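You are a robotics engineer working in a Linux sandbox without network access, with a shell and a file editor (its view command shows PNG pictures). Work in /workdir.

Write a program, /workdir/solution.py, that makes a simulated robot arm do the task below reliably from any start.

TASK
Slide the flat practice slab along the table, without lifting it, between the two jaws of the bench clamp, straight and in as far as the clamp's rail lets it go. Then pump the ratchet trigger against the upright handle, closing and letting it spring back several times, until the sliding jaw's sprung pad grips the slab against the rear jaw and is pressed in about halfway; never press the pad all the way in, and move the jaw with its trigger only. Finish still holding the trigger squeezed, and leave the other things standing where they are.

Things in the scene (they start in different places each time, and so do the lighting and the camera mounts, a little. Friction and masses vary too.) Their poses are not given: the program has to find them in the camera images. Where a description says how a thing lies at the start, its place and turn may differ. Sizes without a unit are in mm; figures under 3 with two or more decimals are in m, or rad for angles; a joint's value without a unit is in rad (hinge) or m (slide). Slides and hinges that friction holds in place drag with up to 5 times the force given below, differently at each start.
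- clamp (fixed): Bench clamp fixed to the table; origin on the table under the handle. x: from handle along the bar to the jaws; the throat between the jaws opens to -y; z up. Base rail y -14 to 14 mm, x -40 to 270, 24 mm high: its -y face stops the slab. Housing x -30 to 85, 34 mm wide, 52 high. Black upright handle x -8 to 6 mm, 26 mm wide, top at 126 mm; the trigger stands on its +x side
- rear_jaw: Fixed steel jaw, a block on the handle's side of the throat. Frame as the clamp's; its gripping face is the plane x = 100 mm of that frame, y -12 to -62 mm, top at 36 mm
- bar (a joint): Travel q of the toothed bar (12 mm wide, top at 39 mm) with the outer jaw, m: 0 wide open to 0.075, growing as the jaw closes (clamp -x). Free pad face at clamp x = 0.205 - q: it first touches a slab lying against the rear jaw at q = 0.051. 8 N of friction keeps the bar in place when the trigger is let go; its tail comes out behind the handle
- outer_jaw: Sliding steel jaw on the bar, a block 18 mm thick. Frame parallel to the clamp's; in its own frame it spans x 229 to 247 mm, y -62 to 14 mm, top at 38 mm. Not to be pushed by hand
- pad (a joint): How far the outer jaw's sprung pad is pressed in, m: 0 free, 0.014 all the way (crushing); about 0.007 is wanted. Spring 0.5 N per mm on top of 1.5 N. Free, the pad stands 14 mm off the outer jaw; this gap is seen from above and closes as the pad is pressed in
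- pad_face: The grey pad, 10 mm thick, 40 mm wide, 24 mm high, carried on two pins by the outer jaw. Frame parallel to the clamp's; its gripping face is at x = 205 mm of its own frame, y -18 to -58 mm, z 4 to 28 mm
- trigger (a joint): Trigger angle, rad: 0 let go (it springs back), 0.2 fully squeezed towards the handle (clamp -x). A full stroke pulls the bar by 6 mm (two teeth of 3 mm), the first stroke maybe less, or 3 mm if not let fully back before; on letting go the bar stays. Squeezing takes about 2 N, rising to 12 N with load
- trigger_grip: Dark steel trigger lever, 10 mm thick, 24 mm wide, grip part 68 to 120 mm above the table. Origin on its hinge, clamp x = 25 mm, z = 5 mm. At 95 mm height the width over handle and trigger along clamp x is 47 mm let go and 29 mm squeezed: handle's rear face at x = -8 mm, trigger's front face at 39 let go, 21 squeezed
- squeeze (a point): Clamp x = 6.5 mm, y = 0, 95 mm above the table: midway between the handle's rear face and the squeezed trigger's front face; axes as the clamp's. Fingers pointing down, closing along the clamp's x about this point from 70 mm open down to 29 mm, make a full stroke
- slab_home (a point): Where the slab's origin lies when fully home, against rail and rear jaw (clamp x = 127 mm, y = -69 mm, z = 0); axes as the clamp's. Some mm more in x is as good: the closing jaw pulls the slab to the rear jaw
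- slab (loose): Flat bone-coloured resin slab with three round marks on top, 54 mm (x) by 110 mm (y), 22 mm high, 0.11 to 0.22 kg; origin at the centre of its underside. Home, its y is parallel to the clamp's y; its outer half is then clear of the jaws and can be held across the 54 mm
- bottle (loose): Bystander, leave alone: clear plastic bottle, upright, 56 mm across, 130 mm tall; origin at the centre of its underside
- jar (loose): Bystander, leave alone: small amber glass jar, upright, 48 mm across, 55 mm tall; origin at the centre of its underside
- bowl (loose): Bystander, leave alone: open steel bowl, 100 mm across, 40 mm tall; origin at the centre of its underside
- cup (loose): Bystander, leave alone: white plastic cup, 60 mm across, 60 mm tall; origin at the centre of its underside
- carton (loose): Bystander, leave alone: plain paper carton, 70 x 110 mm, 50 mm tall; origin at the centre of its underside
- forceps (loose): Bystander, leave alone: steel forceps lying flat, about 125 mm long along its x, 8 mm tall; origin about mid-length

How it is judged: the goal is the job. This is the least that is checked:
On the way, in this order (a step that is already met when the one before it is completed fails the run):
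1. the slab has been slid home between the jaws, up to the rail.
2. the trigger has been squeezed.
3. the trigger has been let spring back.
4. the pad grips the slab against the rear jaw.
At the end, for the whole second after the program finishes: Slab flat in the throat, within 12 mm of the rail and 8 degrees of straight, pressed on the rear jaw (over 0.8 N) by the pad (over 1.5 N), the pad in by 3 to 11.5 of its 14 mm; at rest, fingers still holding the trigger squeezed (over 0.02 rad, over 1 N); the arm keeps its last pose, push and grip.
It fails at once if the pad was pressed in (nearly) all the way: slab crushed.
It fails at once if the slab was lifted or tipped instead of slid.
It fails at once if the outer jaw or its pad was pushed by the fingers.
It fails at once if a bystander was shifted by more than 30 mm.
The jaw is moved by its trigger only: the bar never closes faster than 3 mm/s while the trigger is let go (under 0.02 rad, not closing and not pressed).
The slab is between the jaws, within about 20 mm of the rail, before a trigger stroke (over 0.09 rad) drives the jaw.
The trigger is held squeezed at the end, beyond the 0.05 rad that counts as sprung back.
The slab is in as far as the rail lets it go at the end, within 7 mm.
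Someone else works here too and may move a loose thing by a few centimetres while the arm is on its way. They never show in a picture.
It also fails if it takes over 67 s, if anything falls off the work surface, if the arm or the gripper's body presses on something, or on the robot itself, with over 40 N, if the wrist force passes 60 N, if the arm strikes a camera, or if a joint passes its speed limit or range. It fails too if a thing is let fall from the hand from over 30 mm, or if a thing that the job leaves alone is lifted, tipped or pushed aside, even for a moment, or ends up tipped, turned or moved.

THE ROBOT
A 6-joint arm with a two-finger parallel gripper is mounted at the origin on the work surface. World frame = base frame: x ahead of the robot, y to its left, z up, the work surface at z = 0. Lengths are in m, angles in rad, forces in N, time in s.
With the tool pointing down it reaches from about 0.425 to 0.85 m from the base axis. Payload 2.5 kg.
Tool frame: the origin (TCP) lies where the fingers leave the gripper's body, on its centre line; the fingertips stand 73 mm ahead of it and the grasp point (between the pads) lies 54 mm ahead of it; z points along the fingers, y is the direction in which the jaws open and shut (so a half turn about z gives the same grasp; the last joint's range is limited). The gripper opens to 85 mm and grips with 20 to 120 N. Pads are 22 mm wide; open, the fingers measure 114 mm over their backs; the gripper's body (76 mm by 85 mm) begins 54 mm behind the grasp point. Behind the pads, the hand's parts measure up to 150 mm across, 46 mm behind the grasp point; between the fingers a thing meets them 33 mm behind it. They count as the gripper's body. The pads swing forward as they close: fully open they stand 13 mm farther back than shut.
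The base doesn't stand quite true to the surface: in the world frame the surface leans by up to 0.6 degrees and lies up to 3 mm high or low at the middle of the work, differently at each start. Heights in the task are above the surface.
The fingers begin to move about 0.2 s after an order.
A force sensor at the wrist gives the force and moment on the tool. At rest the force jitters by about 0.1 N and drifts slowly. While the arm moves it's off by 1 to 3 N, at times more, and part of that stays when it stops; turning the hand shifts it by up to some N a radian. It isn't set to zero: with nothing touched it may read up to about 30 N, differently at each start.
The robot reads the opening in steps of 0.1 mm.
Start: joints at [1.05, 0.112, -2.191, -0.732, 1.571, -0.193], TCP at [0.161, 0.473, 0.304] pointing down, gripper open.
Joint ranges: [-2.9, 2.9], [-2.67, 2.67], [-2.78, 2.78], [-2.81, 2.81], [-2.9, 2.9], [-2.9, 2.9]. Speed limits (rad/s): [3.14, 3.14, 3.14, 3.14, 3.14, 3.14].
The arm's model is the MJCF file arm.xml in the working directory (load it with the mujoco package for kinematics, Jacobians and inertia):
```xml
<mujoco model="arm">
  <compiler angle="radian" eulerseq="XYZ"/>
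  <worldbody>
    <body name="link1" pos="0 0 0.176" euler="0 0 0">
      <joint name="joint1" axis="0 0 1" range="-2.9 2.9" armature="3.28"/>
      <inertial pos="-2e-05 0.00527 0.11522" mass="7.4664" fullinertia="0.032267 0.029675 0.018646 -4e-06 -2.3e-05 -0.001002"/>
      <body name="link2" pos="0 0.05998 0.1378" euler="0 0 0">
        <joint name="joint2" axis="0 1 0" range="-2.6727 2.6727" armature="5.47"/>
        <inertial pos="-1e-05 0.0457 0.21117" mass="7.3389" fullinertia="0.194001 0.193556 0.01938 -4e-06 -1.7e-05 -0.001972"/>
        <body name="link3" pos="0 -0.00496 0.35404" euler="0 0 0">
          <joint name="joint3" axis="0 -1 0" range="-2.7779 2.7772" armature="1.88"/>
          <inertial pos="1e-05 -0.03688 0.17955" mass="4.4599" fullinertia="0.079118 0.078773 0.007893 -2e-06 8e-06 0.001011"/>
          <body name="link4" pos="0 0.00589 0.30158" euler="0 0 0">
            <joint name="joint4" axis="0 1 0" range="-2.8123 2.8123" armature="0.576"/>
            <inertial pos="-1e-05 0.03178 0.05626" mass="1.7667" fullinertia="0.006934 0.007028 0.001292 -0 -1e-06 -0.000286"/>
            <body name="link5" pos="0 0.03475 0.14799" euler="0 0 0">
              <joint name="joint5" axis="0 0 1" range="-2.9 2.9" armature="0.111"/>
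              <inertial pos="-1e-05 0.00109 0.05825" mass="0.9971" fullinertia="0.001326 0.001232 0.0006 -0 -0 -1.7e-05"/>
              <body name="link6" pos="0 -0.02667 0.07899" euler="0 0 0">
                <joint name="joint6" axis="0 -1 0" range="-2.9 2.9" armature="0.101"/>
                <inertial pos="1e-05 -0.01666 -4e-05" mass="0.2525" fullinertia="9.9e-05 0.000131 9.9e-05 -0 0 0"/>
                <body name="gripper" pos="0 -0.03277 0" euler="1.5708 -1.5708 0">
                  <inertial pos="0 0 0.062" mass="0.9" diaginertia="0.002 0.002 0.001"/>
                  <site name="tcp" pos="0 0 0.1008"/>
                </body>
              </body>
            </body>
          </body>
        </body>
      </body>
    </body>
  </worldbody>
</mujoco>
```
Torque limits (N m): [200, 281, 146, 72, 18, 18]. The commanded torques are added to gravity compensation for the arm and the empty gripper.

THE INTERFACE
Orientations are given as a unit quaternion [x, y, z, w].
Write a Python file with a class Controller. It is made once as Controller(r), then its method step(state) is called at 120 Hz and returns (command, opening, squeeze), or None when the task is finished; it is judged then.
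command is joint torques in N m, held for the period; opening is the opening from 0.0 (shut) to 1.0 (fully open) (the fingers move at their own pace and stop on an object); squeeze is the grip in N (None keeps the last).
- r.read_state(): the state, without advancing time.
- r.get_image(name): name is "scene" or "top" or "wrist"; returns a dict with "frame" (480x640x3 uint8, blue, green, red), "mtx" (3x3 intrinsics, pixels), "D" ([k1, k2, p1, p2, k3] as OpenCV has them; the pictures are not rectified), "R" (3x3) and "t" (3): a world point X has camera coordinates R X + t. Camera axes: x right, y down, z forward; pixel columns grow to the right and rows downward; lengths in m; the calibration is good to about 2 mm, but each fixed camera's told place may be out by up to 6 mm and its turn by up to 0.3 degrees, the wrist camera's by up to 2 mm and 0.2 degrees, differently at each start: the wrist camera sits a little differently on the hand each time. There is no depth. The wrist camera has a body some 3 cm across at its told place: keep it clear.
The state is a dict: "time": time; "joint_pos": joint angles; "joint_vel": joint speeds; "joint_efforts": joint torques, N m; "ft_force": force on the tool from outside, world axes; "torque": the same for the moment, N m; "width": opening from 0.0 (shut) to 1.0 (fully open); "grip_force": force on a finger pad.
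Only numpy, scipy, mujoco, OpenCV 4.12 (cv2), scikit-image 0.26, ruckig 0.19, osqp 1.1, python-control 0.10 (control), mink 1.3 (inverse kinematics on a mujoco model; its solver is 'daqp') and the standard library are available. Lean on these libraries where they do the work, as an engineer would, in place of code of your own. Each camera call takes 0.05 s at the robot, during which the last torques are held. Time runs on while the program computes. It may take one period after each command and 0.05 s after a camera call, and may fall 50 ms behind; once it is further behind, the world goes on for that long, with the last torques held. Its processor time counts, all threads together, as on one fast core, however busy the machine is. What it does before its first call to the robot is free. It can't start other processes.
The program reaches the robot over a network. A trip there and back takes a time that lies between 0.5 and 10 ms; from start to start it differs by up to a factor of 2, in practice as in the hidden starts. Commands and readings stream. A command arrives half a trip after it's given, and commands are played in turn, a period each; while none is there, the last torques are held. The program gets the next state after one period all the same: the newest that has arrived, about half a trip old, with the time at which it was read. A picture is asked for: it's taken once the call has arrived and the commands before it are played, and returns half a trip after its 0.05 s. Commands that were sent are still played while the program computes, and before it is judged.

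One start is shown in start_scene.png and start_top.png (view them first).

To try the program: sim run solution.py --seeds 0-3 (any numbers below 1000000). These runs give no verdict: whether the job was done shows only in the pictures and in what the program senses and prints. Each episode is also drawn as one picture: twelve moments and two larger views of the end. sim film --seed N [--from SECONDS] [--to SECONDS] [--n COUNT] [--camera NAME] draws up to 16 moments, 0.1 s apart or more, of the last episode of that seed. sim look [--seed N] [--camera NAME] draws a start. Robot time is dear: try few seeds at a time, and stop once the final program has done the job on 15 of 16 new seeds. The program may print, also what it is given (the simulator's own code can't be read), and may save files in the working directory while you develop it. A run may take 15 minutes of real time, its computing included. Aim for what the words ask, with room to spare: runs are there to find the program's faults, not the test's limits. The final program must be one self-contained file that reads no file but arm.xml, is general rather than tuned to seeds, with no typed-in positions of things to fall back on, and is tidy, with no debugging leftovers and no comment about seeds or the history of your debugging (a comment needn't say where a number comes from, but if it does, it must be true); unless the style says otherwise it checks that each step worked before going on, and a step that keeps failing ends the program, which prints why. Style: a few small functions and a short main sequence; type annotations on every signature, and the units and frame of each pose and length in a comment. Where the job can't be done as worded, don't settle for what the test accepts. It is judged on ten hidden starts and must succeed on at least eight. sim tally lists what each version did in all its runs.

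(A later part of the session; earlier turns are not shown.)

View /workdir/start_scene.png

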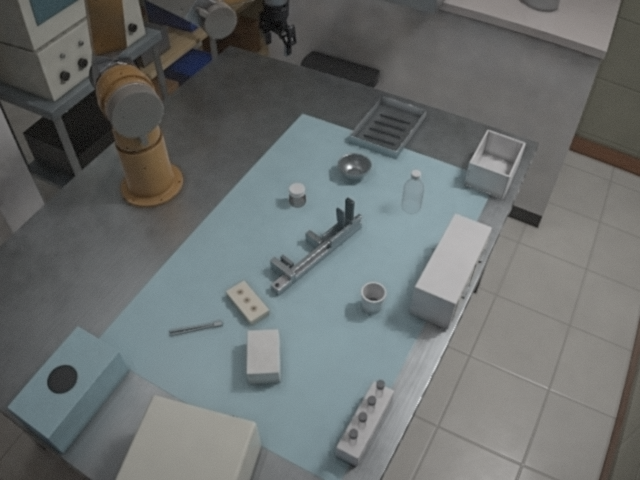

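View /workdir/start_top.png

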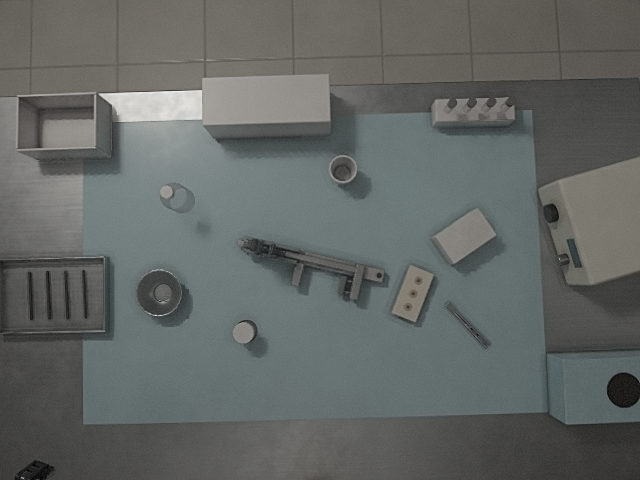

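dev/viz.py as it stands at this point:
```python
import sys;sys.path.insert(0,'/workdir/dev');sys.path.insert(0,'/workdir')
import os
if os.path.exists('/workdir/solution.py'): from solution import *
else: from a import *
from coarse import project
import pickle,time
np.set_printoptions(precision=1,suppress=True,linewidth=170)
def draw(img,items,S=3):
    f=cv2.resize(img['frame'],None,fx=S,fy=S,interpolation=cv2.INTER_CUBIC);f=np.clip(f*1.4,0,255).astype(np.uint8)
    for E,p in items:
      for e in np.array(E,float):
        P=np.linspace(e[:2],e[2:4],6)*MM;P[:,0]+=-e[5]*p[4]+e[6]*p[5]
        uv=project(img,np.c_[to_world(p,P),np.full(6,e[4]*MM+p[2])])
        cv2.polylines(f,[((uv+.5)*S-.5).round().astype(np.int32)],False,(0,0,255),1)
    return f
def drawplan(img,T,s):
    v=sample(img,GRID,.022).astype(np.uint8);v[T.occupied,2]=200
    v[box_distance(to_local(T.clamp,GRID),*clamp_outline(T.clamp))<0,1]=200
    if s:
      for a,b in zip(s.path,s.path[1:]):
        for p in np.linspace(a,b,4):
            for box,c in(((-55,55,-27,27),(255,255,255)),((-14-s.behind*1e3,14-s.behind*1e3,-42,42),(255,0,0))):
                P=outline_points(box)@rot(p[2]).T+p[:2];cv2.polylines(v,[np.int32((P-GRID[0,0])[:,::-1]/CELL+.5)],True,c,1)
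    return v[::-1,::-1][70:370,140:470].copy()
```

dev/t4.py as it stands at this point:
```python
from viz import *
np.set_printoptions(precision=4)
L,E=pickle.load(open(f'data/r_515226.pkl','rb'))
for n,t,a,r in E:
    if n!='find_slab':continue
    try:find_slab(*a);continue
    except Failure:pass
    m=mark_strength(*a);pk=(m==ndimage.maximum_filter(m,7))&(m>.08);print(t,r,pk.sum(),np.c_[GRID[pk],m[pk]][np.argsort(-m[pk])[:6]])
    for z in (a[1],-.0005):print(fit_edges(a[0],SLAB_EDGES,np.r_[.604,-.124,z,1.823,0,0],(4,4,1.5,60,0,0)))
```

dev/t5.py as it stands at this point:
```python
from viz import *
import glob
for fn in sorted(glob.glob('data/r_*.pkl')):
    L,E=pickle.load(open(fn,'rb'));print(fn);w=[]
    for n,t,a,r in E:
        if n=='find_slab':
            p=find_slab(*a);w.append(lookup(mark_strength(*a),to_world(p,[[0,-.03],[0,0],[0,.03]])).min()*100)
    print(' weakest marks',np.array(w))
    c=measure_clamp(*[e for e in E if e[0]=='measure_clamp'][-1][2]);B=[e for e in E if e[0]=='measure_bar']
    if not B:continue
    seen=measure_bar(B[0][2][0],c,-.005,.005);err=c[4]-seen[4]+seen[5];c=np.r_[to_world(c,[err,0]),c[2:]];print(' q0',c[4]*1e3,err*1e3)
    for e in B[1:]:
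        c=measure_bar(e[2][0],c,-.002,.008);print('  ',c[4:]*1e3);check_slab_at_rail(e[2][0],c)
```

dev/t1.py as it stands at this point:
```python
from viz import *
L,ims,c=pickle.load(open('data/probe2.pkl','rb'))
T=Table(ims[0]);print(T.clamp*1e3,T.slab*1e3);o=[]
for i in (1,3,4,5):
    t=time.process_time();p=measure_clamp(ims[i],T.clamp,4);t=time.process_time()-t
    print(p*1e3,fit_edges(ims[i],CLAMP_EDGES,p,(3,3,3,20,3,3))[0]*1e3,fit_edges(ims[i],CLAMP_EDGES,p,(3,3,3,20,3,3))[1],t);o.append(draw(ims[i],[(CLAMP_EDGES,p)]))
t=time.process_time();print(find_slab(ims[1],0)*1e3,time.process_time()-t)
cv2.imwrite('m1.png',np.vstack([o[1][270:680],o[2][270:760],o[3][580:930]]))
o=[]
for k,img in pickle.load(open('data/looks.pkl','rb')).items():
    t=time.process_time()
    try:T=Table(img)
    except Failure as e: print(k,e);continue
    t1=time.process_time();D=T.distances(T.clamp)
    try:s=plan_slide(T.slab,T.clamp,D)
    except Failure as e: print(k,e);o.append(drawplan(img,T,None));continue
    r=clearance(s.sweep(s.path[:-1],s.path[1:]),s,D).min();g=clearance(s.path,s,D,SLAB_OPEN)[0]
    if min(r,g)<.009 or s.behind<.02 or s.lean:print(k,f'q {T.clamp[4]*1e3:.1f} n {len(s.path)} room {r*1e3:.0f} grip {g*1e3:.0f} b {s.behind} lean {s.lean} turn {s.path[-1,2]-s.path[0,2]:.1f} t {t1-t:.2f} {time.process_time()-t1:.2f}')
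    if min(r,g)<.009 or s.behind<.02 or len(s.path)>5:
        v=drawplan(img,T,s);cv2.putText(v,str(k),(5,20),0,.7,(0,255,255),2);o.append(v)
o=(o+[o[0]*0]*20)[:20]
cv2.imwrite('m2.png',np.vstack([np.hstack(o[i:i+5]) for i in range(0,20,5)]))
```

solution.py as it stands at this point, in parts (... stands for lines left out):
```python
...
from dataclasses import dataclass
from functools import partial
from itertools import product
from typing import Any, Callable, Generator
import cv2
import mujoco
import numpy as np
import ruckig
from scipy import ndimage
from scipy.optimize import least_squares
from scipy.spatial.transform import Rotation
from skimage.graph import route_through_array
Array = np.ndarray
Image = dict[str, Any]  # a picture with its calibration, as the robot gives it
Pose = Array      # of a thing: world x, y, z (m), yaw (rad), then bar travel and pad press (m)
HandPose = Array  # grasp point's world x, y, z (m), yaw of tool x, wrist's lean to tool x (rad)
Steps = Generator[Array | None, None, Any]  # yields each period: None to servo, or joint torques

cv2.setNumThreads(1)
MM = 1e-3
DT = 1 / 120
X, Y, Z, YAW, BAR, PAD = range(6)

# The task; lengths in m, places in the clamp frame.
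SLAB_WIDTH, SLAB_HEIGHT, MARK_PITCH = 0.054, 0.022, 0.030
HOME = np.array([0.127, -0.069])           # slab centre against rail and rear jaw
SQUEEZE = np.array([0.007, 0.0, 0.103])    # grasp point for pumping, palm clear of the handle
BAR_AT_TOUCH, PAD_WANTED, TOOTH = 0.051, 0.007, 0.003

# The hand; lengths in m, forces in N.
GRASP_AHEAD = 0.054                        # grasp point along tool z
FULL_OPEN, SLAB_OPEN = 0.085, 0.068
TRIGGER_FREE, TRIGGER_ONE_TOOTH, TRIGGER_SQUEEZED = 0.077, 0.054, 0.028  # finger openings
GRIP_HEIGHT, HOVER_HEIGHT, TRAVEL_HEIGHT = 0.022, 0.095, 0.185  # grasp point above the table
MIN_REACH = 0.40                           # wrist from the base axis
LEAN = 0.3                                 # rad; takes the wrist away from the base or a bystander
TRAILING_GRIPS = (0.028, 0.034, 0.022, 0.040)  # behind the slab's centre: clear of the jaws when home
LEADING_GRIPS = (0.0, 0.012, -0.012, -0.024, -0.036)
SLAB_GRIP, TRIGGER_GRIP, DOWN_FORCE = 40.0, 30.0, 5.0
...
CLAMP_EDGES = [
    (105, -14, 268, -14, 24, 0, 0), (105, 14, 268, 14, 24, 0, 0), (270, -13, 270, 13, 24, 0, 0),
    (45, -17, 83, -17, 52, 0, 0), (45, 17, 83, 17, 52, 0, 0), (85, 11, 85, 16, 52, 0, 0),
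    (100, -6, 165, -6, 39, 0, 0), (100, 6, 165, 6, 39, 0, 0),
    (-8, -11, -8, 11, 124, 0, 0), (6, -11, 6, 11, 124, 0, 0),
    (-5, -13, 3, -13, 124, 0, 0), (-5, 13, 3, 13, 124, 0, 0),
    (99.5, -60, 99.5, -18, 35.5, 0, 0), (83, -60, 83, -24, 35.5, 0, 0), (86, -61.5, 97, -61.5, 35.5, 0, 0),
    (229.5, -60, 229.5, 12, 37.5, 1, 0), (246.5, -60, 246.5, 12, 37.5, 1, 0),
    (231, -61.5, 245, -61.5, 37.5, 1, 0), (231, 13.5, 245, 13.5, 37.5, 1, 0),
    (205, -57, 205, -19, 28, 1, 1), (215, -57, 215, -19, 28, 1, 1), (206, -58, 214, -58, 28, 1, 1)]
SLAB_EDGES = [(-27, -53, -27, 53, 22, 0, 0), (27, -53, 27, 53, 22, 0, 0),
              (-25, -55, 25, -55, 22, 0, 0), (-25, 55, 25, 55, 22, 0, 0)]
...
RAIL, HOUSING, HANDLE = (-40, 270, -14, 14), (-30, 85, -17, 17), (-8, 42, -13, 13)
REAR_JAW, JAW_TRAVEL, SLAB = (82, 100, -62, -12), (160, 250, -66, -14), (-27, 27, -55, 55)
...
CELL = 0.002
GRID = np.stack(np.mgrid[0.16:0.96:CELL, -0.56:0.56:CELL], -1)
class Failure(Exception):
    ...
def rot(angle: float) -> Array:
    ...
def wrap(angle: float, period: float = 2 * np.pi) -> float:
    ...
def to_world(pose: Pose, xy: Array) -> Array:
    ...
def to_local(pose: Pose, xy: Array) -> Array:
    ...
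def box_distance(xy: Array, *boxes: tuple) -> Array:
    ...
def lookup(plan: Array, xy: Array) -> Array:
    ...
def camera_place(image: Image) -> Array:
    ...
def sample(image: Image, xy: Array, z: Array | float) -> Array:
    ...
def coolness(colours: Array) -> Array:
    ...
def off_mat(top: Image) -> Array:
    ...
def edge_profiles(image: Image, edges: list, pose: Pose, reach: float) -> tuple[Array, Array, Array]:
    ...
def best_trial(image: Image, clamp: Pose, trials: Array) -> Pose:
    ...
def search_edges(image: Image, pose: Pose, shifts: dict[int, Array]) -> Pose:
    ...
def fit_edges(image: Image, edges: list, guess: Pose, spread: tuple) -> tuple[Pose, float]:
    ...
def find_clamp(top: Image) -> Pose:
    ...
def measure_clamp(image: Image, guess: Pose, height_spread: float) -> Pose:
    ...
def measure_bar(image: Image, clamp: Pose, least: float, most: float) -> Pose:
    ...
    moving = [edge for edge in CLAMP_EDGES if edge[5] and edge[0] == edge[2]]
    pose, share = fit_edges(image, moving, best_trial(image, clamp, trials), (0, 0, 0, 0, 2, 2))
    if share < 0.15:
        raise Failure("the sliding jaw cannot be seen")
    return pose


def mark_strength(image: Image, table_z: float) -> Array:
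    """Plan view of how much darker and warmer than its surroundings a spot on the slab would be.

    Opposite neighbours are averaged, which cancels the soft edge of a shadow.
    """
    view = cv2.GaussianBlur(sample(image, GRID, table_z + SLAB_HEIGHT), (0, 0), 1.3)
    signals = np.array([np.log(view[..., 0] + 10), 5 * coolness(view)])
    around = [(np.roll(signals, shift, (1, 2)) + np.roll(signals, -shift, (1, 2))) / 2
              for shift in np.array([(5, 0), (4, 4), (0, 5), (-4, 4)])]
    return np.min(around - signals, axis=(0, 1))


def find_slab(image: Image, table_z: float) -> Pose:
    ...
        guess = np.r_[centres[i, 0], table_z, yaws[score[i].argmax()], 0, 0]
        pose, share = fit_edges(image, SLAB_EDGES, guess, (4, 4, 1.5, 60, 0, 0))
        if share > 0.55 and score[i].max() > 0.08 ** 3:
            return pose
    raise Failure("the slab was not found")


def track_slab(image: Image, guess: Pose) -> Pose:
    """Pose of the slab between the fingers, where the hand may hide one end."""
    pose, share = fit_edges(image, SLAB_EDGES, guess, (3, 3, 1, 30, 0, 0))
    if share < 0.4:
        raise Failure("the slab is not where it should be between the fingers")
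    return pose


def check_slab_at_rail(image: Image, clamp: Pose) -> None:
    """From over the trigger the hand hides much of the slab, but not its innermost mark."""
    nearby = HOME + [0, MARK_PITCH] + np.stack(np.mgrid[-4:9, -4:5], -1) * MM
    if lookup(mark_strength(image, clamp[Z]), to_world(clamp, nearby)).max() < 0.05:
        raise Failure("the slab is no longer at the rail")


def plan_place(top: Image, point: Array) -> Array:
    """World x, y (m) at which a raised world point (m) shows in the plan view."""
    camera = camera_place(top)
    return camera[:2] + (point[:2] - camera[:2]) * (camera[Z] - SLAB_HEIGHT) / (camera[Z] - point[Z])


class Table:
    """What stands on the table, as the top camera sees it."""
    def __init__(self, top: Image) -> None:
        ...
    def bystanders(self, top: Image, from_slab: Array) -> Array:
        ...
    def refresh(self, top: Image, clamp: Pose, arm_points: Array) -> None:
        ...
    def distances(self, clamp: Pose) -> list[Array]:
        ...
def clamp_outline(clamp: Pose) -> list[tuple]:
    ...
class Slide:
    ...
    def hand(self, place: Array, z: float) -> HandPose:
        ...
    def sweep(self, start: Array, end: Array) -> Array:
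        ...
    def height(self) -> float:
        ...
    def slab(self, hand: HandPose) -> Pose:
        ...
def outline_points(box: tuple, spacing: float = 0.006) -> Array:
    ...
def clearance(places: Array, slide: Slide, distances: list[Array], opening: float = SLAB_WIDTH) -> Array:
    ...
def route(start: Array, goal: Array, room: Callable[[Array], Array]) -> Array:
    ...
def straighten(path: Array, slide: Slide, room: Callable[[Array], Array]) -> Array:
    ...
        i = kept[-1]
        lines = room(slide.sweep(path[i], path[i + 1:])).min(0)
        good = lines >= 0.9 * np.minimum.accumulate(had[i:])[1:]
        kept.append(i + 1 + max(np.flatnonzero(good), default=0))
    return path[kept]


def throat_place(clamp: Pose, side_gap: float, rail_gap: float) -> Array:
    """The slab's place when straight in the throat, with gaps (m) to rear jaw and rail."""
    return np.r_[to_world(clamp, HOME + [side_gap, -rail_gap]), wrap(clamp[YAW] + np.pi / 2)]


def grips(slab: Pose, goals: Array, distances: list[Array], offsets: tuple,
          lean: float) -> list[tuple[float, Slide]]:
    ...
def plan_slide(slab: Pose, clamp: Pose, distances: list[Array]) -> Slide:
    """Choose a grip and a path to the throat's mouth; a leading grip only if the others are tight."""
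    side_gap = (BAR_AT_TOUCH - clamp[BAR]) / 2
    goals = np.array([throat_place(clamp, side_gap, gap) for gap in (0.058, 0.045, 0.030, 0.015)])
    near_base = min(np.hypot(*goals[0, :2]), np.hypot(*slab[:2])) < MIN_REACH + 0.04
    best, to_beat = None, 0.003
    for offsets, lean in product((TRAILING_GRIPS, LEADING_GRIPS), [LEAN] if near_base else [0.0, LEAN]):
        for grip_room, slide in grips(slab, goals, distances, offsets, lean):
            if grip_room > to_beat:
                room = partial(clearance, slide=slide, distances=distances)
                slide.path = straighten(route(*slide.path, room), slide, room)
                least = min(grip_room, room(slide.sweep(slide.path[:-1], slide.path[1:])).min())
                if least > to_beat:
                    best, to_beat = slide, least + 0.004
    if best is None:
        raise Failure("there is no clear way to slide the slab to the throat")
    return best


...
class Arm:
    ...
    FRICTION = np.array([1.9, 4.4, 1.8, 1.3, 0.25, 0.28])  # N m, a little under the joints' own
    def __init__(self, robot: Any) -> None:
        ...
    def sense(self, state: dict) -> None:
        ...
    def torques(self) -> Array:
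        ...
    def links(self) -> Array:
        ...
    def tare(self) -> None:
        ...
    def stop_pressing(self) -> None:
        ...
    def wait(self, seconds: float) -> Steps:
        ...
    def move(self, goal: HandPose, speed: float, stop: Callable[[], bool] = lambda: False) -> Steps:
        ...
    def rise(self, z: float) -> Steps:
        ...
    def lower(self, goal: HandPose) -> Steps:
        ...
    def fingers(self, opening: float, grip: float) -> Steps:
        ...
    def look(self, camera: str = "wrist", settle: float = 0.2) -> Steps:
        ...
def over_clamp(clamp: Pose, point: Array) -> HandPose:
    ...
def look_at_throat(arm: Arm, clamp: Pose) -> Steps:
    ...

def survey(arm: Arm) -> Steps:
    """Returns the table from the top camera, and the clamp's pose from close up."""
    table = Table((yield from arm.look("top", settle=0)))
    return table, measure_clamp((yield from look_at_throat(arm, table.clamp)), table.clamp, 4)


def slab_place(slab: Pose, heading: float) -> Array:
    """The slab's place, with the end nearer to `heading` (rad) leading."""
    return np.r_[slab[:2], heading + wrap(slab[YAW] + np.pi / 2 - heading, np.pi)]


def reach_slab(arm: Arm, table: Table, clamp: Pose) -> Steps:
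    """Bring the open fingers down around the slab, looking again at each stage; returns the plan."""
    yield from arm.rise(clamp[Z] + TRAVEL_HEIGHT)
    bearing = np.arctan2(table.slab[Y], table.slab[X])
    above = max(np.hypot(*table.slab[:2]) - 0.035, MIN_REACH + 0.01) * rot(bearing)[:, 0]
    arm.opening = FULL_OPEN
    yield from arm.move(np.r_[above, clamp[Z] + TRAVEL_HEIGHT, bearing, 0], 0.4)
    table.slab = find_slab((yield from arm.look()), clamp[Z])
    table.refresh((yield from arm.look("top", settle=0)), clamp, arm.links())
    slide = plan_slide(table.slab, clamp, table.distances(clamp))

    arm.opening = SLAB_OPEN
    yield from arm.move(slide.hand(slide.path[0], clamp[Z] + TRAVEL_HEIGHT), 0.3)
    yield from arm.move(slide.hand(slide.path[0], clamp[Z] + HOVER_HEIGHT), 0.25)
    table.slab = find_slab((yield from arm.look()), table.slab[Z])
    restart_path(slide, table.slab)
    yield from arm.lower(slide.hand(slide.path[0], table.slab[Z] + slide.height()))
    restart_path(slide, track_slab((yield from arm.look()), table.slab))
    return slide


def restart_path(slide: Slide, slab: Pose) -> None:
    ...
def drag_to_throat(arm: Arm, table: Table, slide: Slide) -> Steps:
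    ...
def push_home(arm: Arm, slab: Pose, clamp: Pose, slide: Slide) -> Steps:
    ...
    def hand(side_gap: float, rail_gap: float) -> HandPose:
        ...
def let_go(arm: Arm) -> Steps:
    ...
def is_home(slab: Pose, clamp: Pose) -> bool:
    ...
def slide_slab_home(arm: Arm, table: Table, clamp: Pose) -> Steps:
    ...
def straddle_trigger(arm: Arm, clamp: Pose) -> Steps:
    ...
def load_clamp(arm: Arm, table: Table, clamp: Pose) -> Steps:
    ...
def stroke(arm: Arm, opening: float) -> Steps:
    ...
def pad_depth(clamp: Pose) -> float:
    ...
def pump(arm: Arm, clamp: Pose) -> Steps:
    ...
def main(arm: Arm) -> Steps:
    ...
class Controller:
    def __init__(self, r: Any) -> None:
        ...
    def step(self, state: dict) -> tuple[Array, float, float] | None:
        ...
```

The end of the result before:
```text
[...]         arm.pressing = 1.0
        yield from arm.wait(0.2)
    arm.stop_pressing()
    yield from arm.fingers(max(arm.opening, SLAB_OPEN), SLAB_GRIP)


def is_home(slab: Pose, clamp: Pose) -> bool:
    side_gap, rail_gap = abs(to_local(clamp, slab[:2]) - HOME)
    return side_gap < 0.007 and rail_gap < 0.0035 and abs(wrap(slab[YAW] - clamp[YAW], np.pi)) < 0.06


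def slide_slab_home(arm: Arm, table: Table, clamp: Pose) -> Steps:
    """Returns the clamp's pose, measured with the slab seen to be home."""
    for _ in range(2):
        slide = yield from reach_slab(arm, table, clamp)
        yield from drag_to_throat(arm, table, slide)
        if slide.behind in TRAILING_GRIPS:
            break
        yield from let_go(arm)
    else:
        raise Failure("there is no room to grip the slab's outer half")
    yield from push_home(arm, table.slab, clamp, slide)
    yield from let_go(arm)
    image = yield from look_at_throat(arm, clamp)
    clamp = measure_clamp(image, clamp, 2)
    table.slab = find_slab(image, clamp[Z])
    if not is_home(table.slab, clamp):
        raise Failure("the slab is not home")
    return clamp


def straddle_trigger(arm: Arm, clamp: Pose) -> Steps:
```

```bash
cd /workdir; cat > dev/t4.py <<'E'
from viz import *
import glob
for fn in sorted(glob.glob('data/r_*.pkl')):
    L,E=pickle.load(open(fn,'rb'));B=[e for e in E if e[0]=='measure_bar']
    for e in (B[0],B[-1]):
        img,c=e[2][:2];g=np.stack(np.mgrid[-10:12,-10:11],-1)
        m=lookup(mark_strength(img,c[2]),to_world(c,HOME+[0,.03]+g*MM));print(fn,round(m.max(),2),g.reshape(-1,2)[m.argmax()],end='  ')
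    print()
L,E=pickle.load(open('data/r_437947.pkl','rb'));i=[e[0] for e in E].index('measure_bar')
cv2.imwrite('m2.png',np.hstack([E[k][2][0]['frame'] for k in (i-1,i)]))
E
python dev/t4.py
```

View /workdir/m2.png

```text
data/r_14061.pkl 0.29 [ 4 -2]  data/r_14061.pkl 0.29 [ 1 -2]  
data/r_248867.pkl 0.28 [ 2 -1]  data/r_248867.pkl 0.29 [ 2 -1]  
data/r_251913.pkl 0.14 [ 4 -1]  data/r_251913.pkl 0.14 [ 2 -1]  
data/r_382018.pkl 0.3 [ 4 -1]  data/r_382018.pkl 0.31 [ 1 -2]  
data/r_387644.pkl 0.32 [ 5 -1]  data/r_387644.pkl 0.32 [ 1 -1]  
data/r_437947.pkl 0.04 [-2  1]  data/r_437947.pkl 0.04 [-2  1]  
data/r_515226.pkl 0.22 [ 6 -2]  data/r_515226.pkl 0.21 [ 1 -1]  
data/r_582748.pkl 0.19 [ 5 -1]  data/r_582748.pkl 0.19 [ 1 -1]
```

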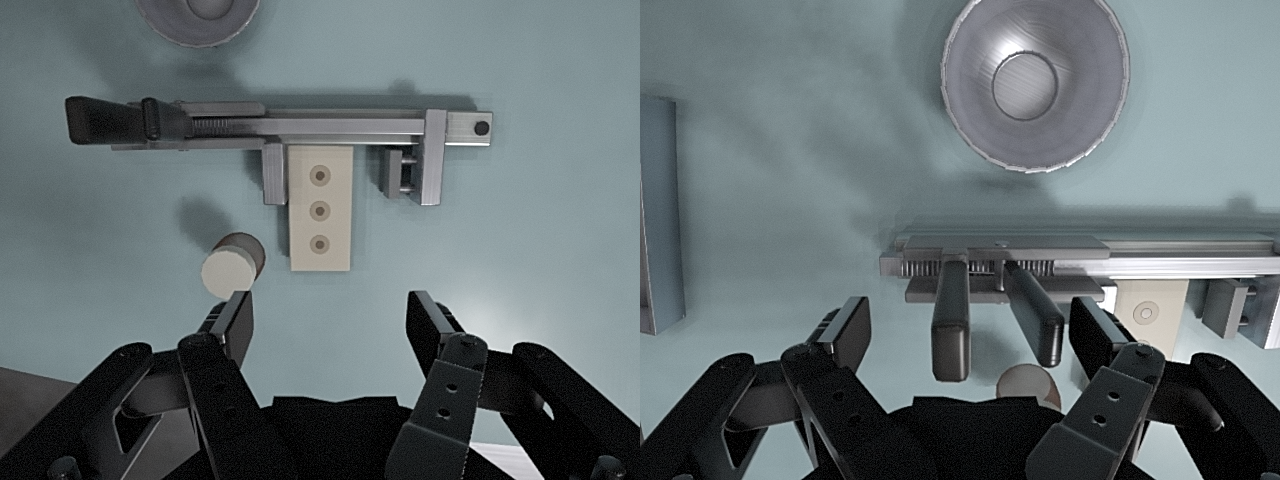

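```bash
cd /workdir; python - <<'E'
s=open('solution.py').read()
def R(a,b):
    global s
    assert a in s,a
    s=s.replace(a,b)
def F(a,b,new):
    global s
    i=s.index(a);j=s.index(b,i);s=s[:i]+new+s[j:]
F("def mark_strength","def track_slab",'''def guesses_by_marks(view: Array) -> list[Array]:
    """World x, y (m) and yaw (rad) of the rows of three dark, warm spots in a plan view."""
    signals = np.array([np.log(view[..., 0] + 10), 5 * coolness(view)])
    # Opposite neighbours are averaged, which cancels the soft edge of a shadow.
    around = [(np.roll(signals, shift, (1, 2)) + np.roll(signals, -shift, (1, 2))) / 2
              for shift in np.array([(5, 0), (4, 4), (0, 5), (-4, 4)])]
    marks = np.min(around - signals, axis=(0, 1))
    centres = GRID[(marks == ndimage.maximum_filter(marks, 7)) & (marks > 0.08)][:, None]
    yaws = np.radians(np.arange(0, 180, 1.5))
    along = MARK_PITCH * np.c_[-np.sin(yaws), np.cos(yaws)]
    score = np.prod([lookup(marks, centres + k * along).clip(0.02) for k in (-1, 0, 1)], axis=0)
    return [np.r_[centres[i, 0], yaws[score[i].argmax()]]
            for i in np.argsort(-score.max(1))[:4] if score[i].max() > 0.08 ** 3]


def guesses_by_colour(view: Array) -> list[Array]:
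    """World x, y (m) and yaw (rad) of the warm patches of the slab's size in a plan view."""
    cool, guesses = coolness(view), []
    for level in (-0.06, -0.03, 0.0, 0.04):
        for contour in cv2.findContours(np.uint8(cool < level), cv2.RETR_LIST, cv2.CHAIN_APPROX_SIMPLE)[0]:
            centre, size, degrees = cv2.minAreaRect(np.float32(GRID[contour[:, 0, 1], contour[:, 0, 0]]))
            if np.allclose(sorted(size), (SLAB_WIDTH, SLAB_LENGTH), atol=0.008):
                guesses.append(np.r_[centre, np.radians(degrees + 90 * (size[0] > size[1]))])
    return guesses


def find_slab(image: Image, table_z: float) -> Pose:
    """Pose of the slab on a table at about world height `table_z` (m), yaw up to a half turn.

    Glare can wash out its marks and a finger can cut its outline, so both give guesses.
    """
    view = cv2.GaussianBlur(sample(image, GRID, table_z + SLAB_HEIGHT), (0, 0), 1.3)
    fits = [fit_edges(image, SLAB_EDGES, np.array([x, y, table_z, yaw, 0, 0]), (4, 4, 1.5, 60, 0, 0))
            for x, y, yaw in guesses_by_marks(view) + guesses_by_colour(view)]
    pose, share = max(fits, key=lambda fit: fit[1], default=(None, 0))
    if share < 0.55:
        raise Failure("the slab was not found")
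    return pose


''')
F("def check_slab_at_rail","def plan_place",'''def check_slab_at_rail(image: Image, clamp: Pose) -> None:
    """From over the trigger the hand hides much of the slab, but its colour must reach the rail."""
    strip = np.stack(np.mgrid[120:146, -21:-18], -1) * MM  # m, clamp frame
    seen = coolness(sample(image, to_world(clamp, strip), clamp[Z] + SLAB_HEIGHT))
    mat = np.percentile(coolness(np.float32(image["frame"][::8, ::8])), 75)
    if np.median(seen) > mat - 0.11:
        raise Failure("the slab is not at the rail")


''')
R("SLAB_WIDTH, SLAB_HEIGHT, MARK_PITCH = 0.054, 0.022","SLAB_WIDTH, SLAB_LENGTH, SLAB_HEIGHT, MARK_PITCH = 0.054, 0.110, 0.022")
i=s.index("def slab_place");j=s.index("def reach_slab");sp=s[i:j];s=s[:i]+s[j:]
R("def throat_place",sp+"def throat_place")
R("    best, to_beat = None, 0.003\n",'''    side, depth = abs(to_local(clamp, slab[:2]) - HOME - [side_gap, 0])
    if side < 0.025 and depth < 0.035:  # already between the jaws: it only needs pushing home
        return Slide(TRAILING_GRIPS[0], LEAN * near_base, slab_place(slab, goals[0, 2])[None])
    best, to_beat = None, 0.003
''')
open('solution.py','w').write(s)
E
cat > dev/t5.py <<'E'
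from viz import *
import glob,solution
gm=solution.guesses_by_marks
for fn in sorted(glob.glob('data/r_*.pkl')):
    L,E=pickle.load(open(fn,'rb'));w=[];w2=[]
    for n,t,a,r in E:
        if n=='find_slab':
            solution.guesses_by_marks=gm;w.append(np.linalg.norm(find_slab(*a)[:2]-r[:2])*1e3)
            solution.guesses_by_marks=lambda v:[]
            try:w2.append(np.linalg.norm(find_slab(*a)[:2]-r[:2])*1e3)
            except Failure:w2.append(-1)
    d=[]
    for e in E:
      if e[0]=='measure_bar':
        image,clamp=e[2][:2];strip = np.stack(np.mgrid[120:146, -21:-18], -1) * MM
        d.append(100*(np.percentile(coolness(np.float32(image["frame"][::8, ::8])), 75)-np.median(coolness(sample(image, to_world(clamp, strip), clamp[Z] + SLAB_HEIGHT)))))
    try:check_slab_at_rail(E[2][2][0],E[2][3]);neg='EMPTY THROAT ACCEPTED'
    except Failure:neg='empty rejected'
    print(fn,np.array(w),np.array(w2),round(min(d)),neg)
E
python dev/t5.py; python dev/t1.py | tail -n +7 | grep -v ' q '
```

```text
data/r_14061.pkl [0. 0. 0. 0. 0. 0.] [0.1 0.1 0.  0.  0.  1.9] 19 empty rejected
data/r_248867.pkl [0. 0. 0. 0. 0.] [0.1 0.  0.1 0.  1.6] 19 empty rejected
data/r_251913.pkl [0. 0. 0. 0.] [0.1 0.  0.  0.1] 18 empty rejected
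data/r_382018.pkl [0. 0. 0. 0.] [0.  0.  0.  1.7] 19 empty rejected
data/r_387644.pkl [0. 0. 0. 0. 0. 0.] [0.1 0.  0.  0.1 0.  1.5] 19 empty rejected
data/r_437947.pkl [0. 0. 0. 0. 0. 0. 0.] [0.  0.1 0.1 0.9 1.4 1.3 0.8] 18 empty rejected
data/r_515226.pkl [0. 0. 0. 0.] [0.1 0.  0.  1.8] 18 empty rejected
data/r_582748.pkl [0. 0. 0. 0.] [0. 0. 0. 0.] 19 empty rejected
28 there is no clear way to slide the slab to the throat
40 there is no clear way to slide the slab to the throat
```

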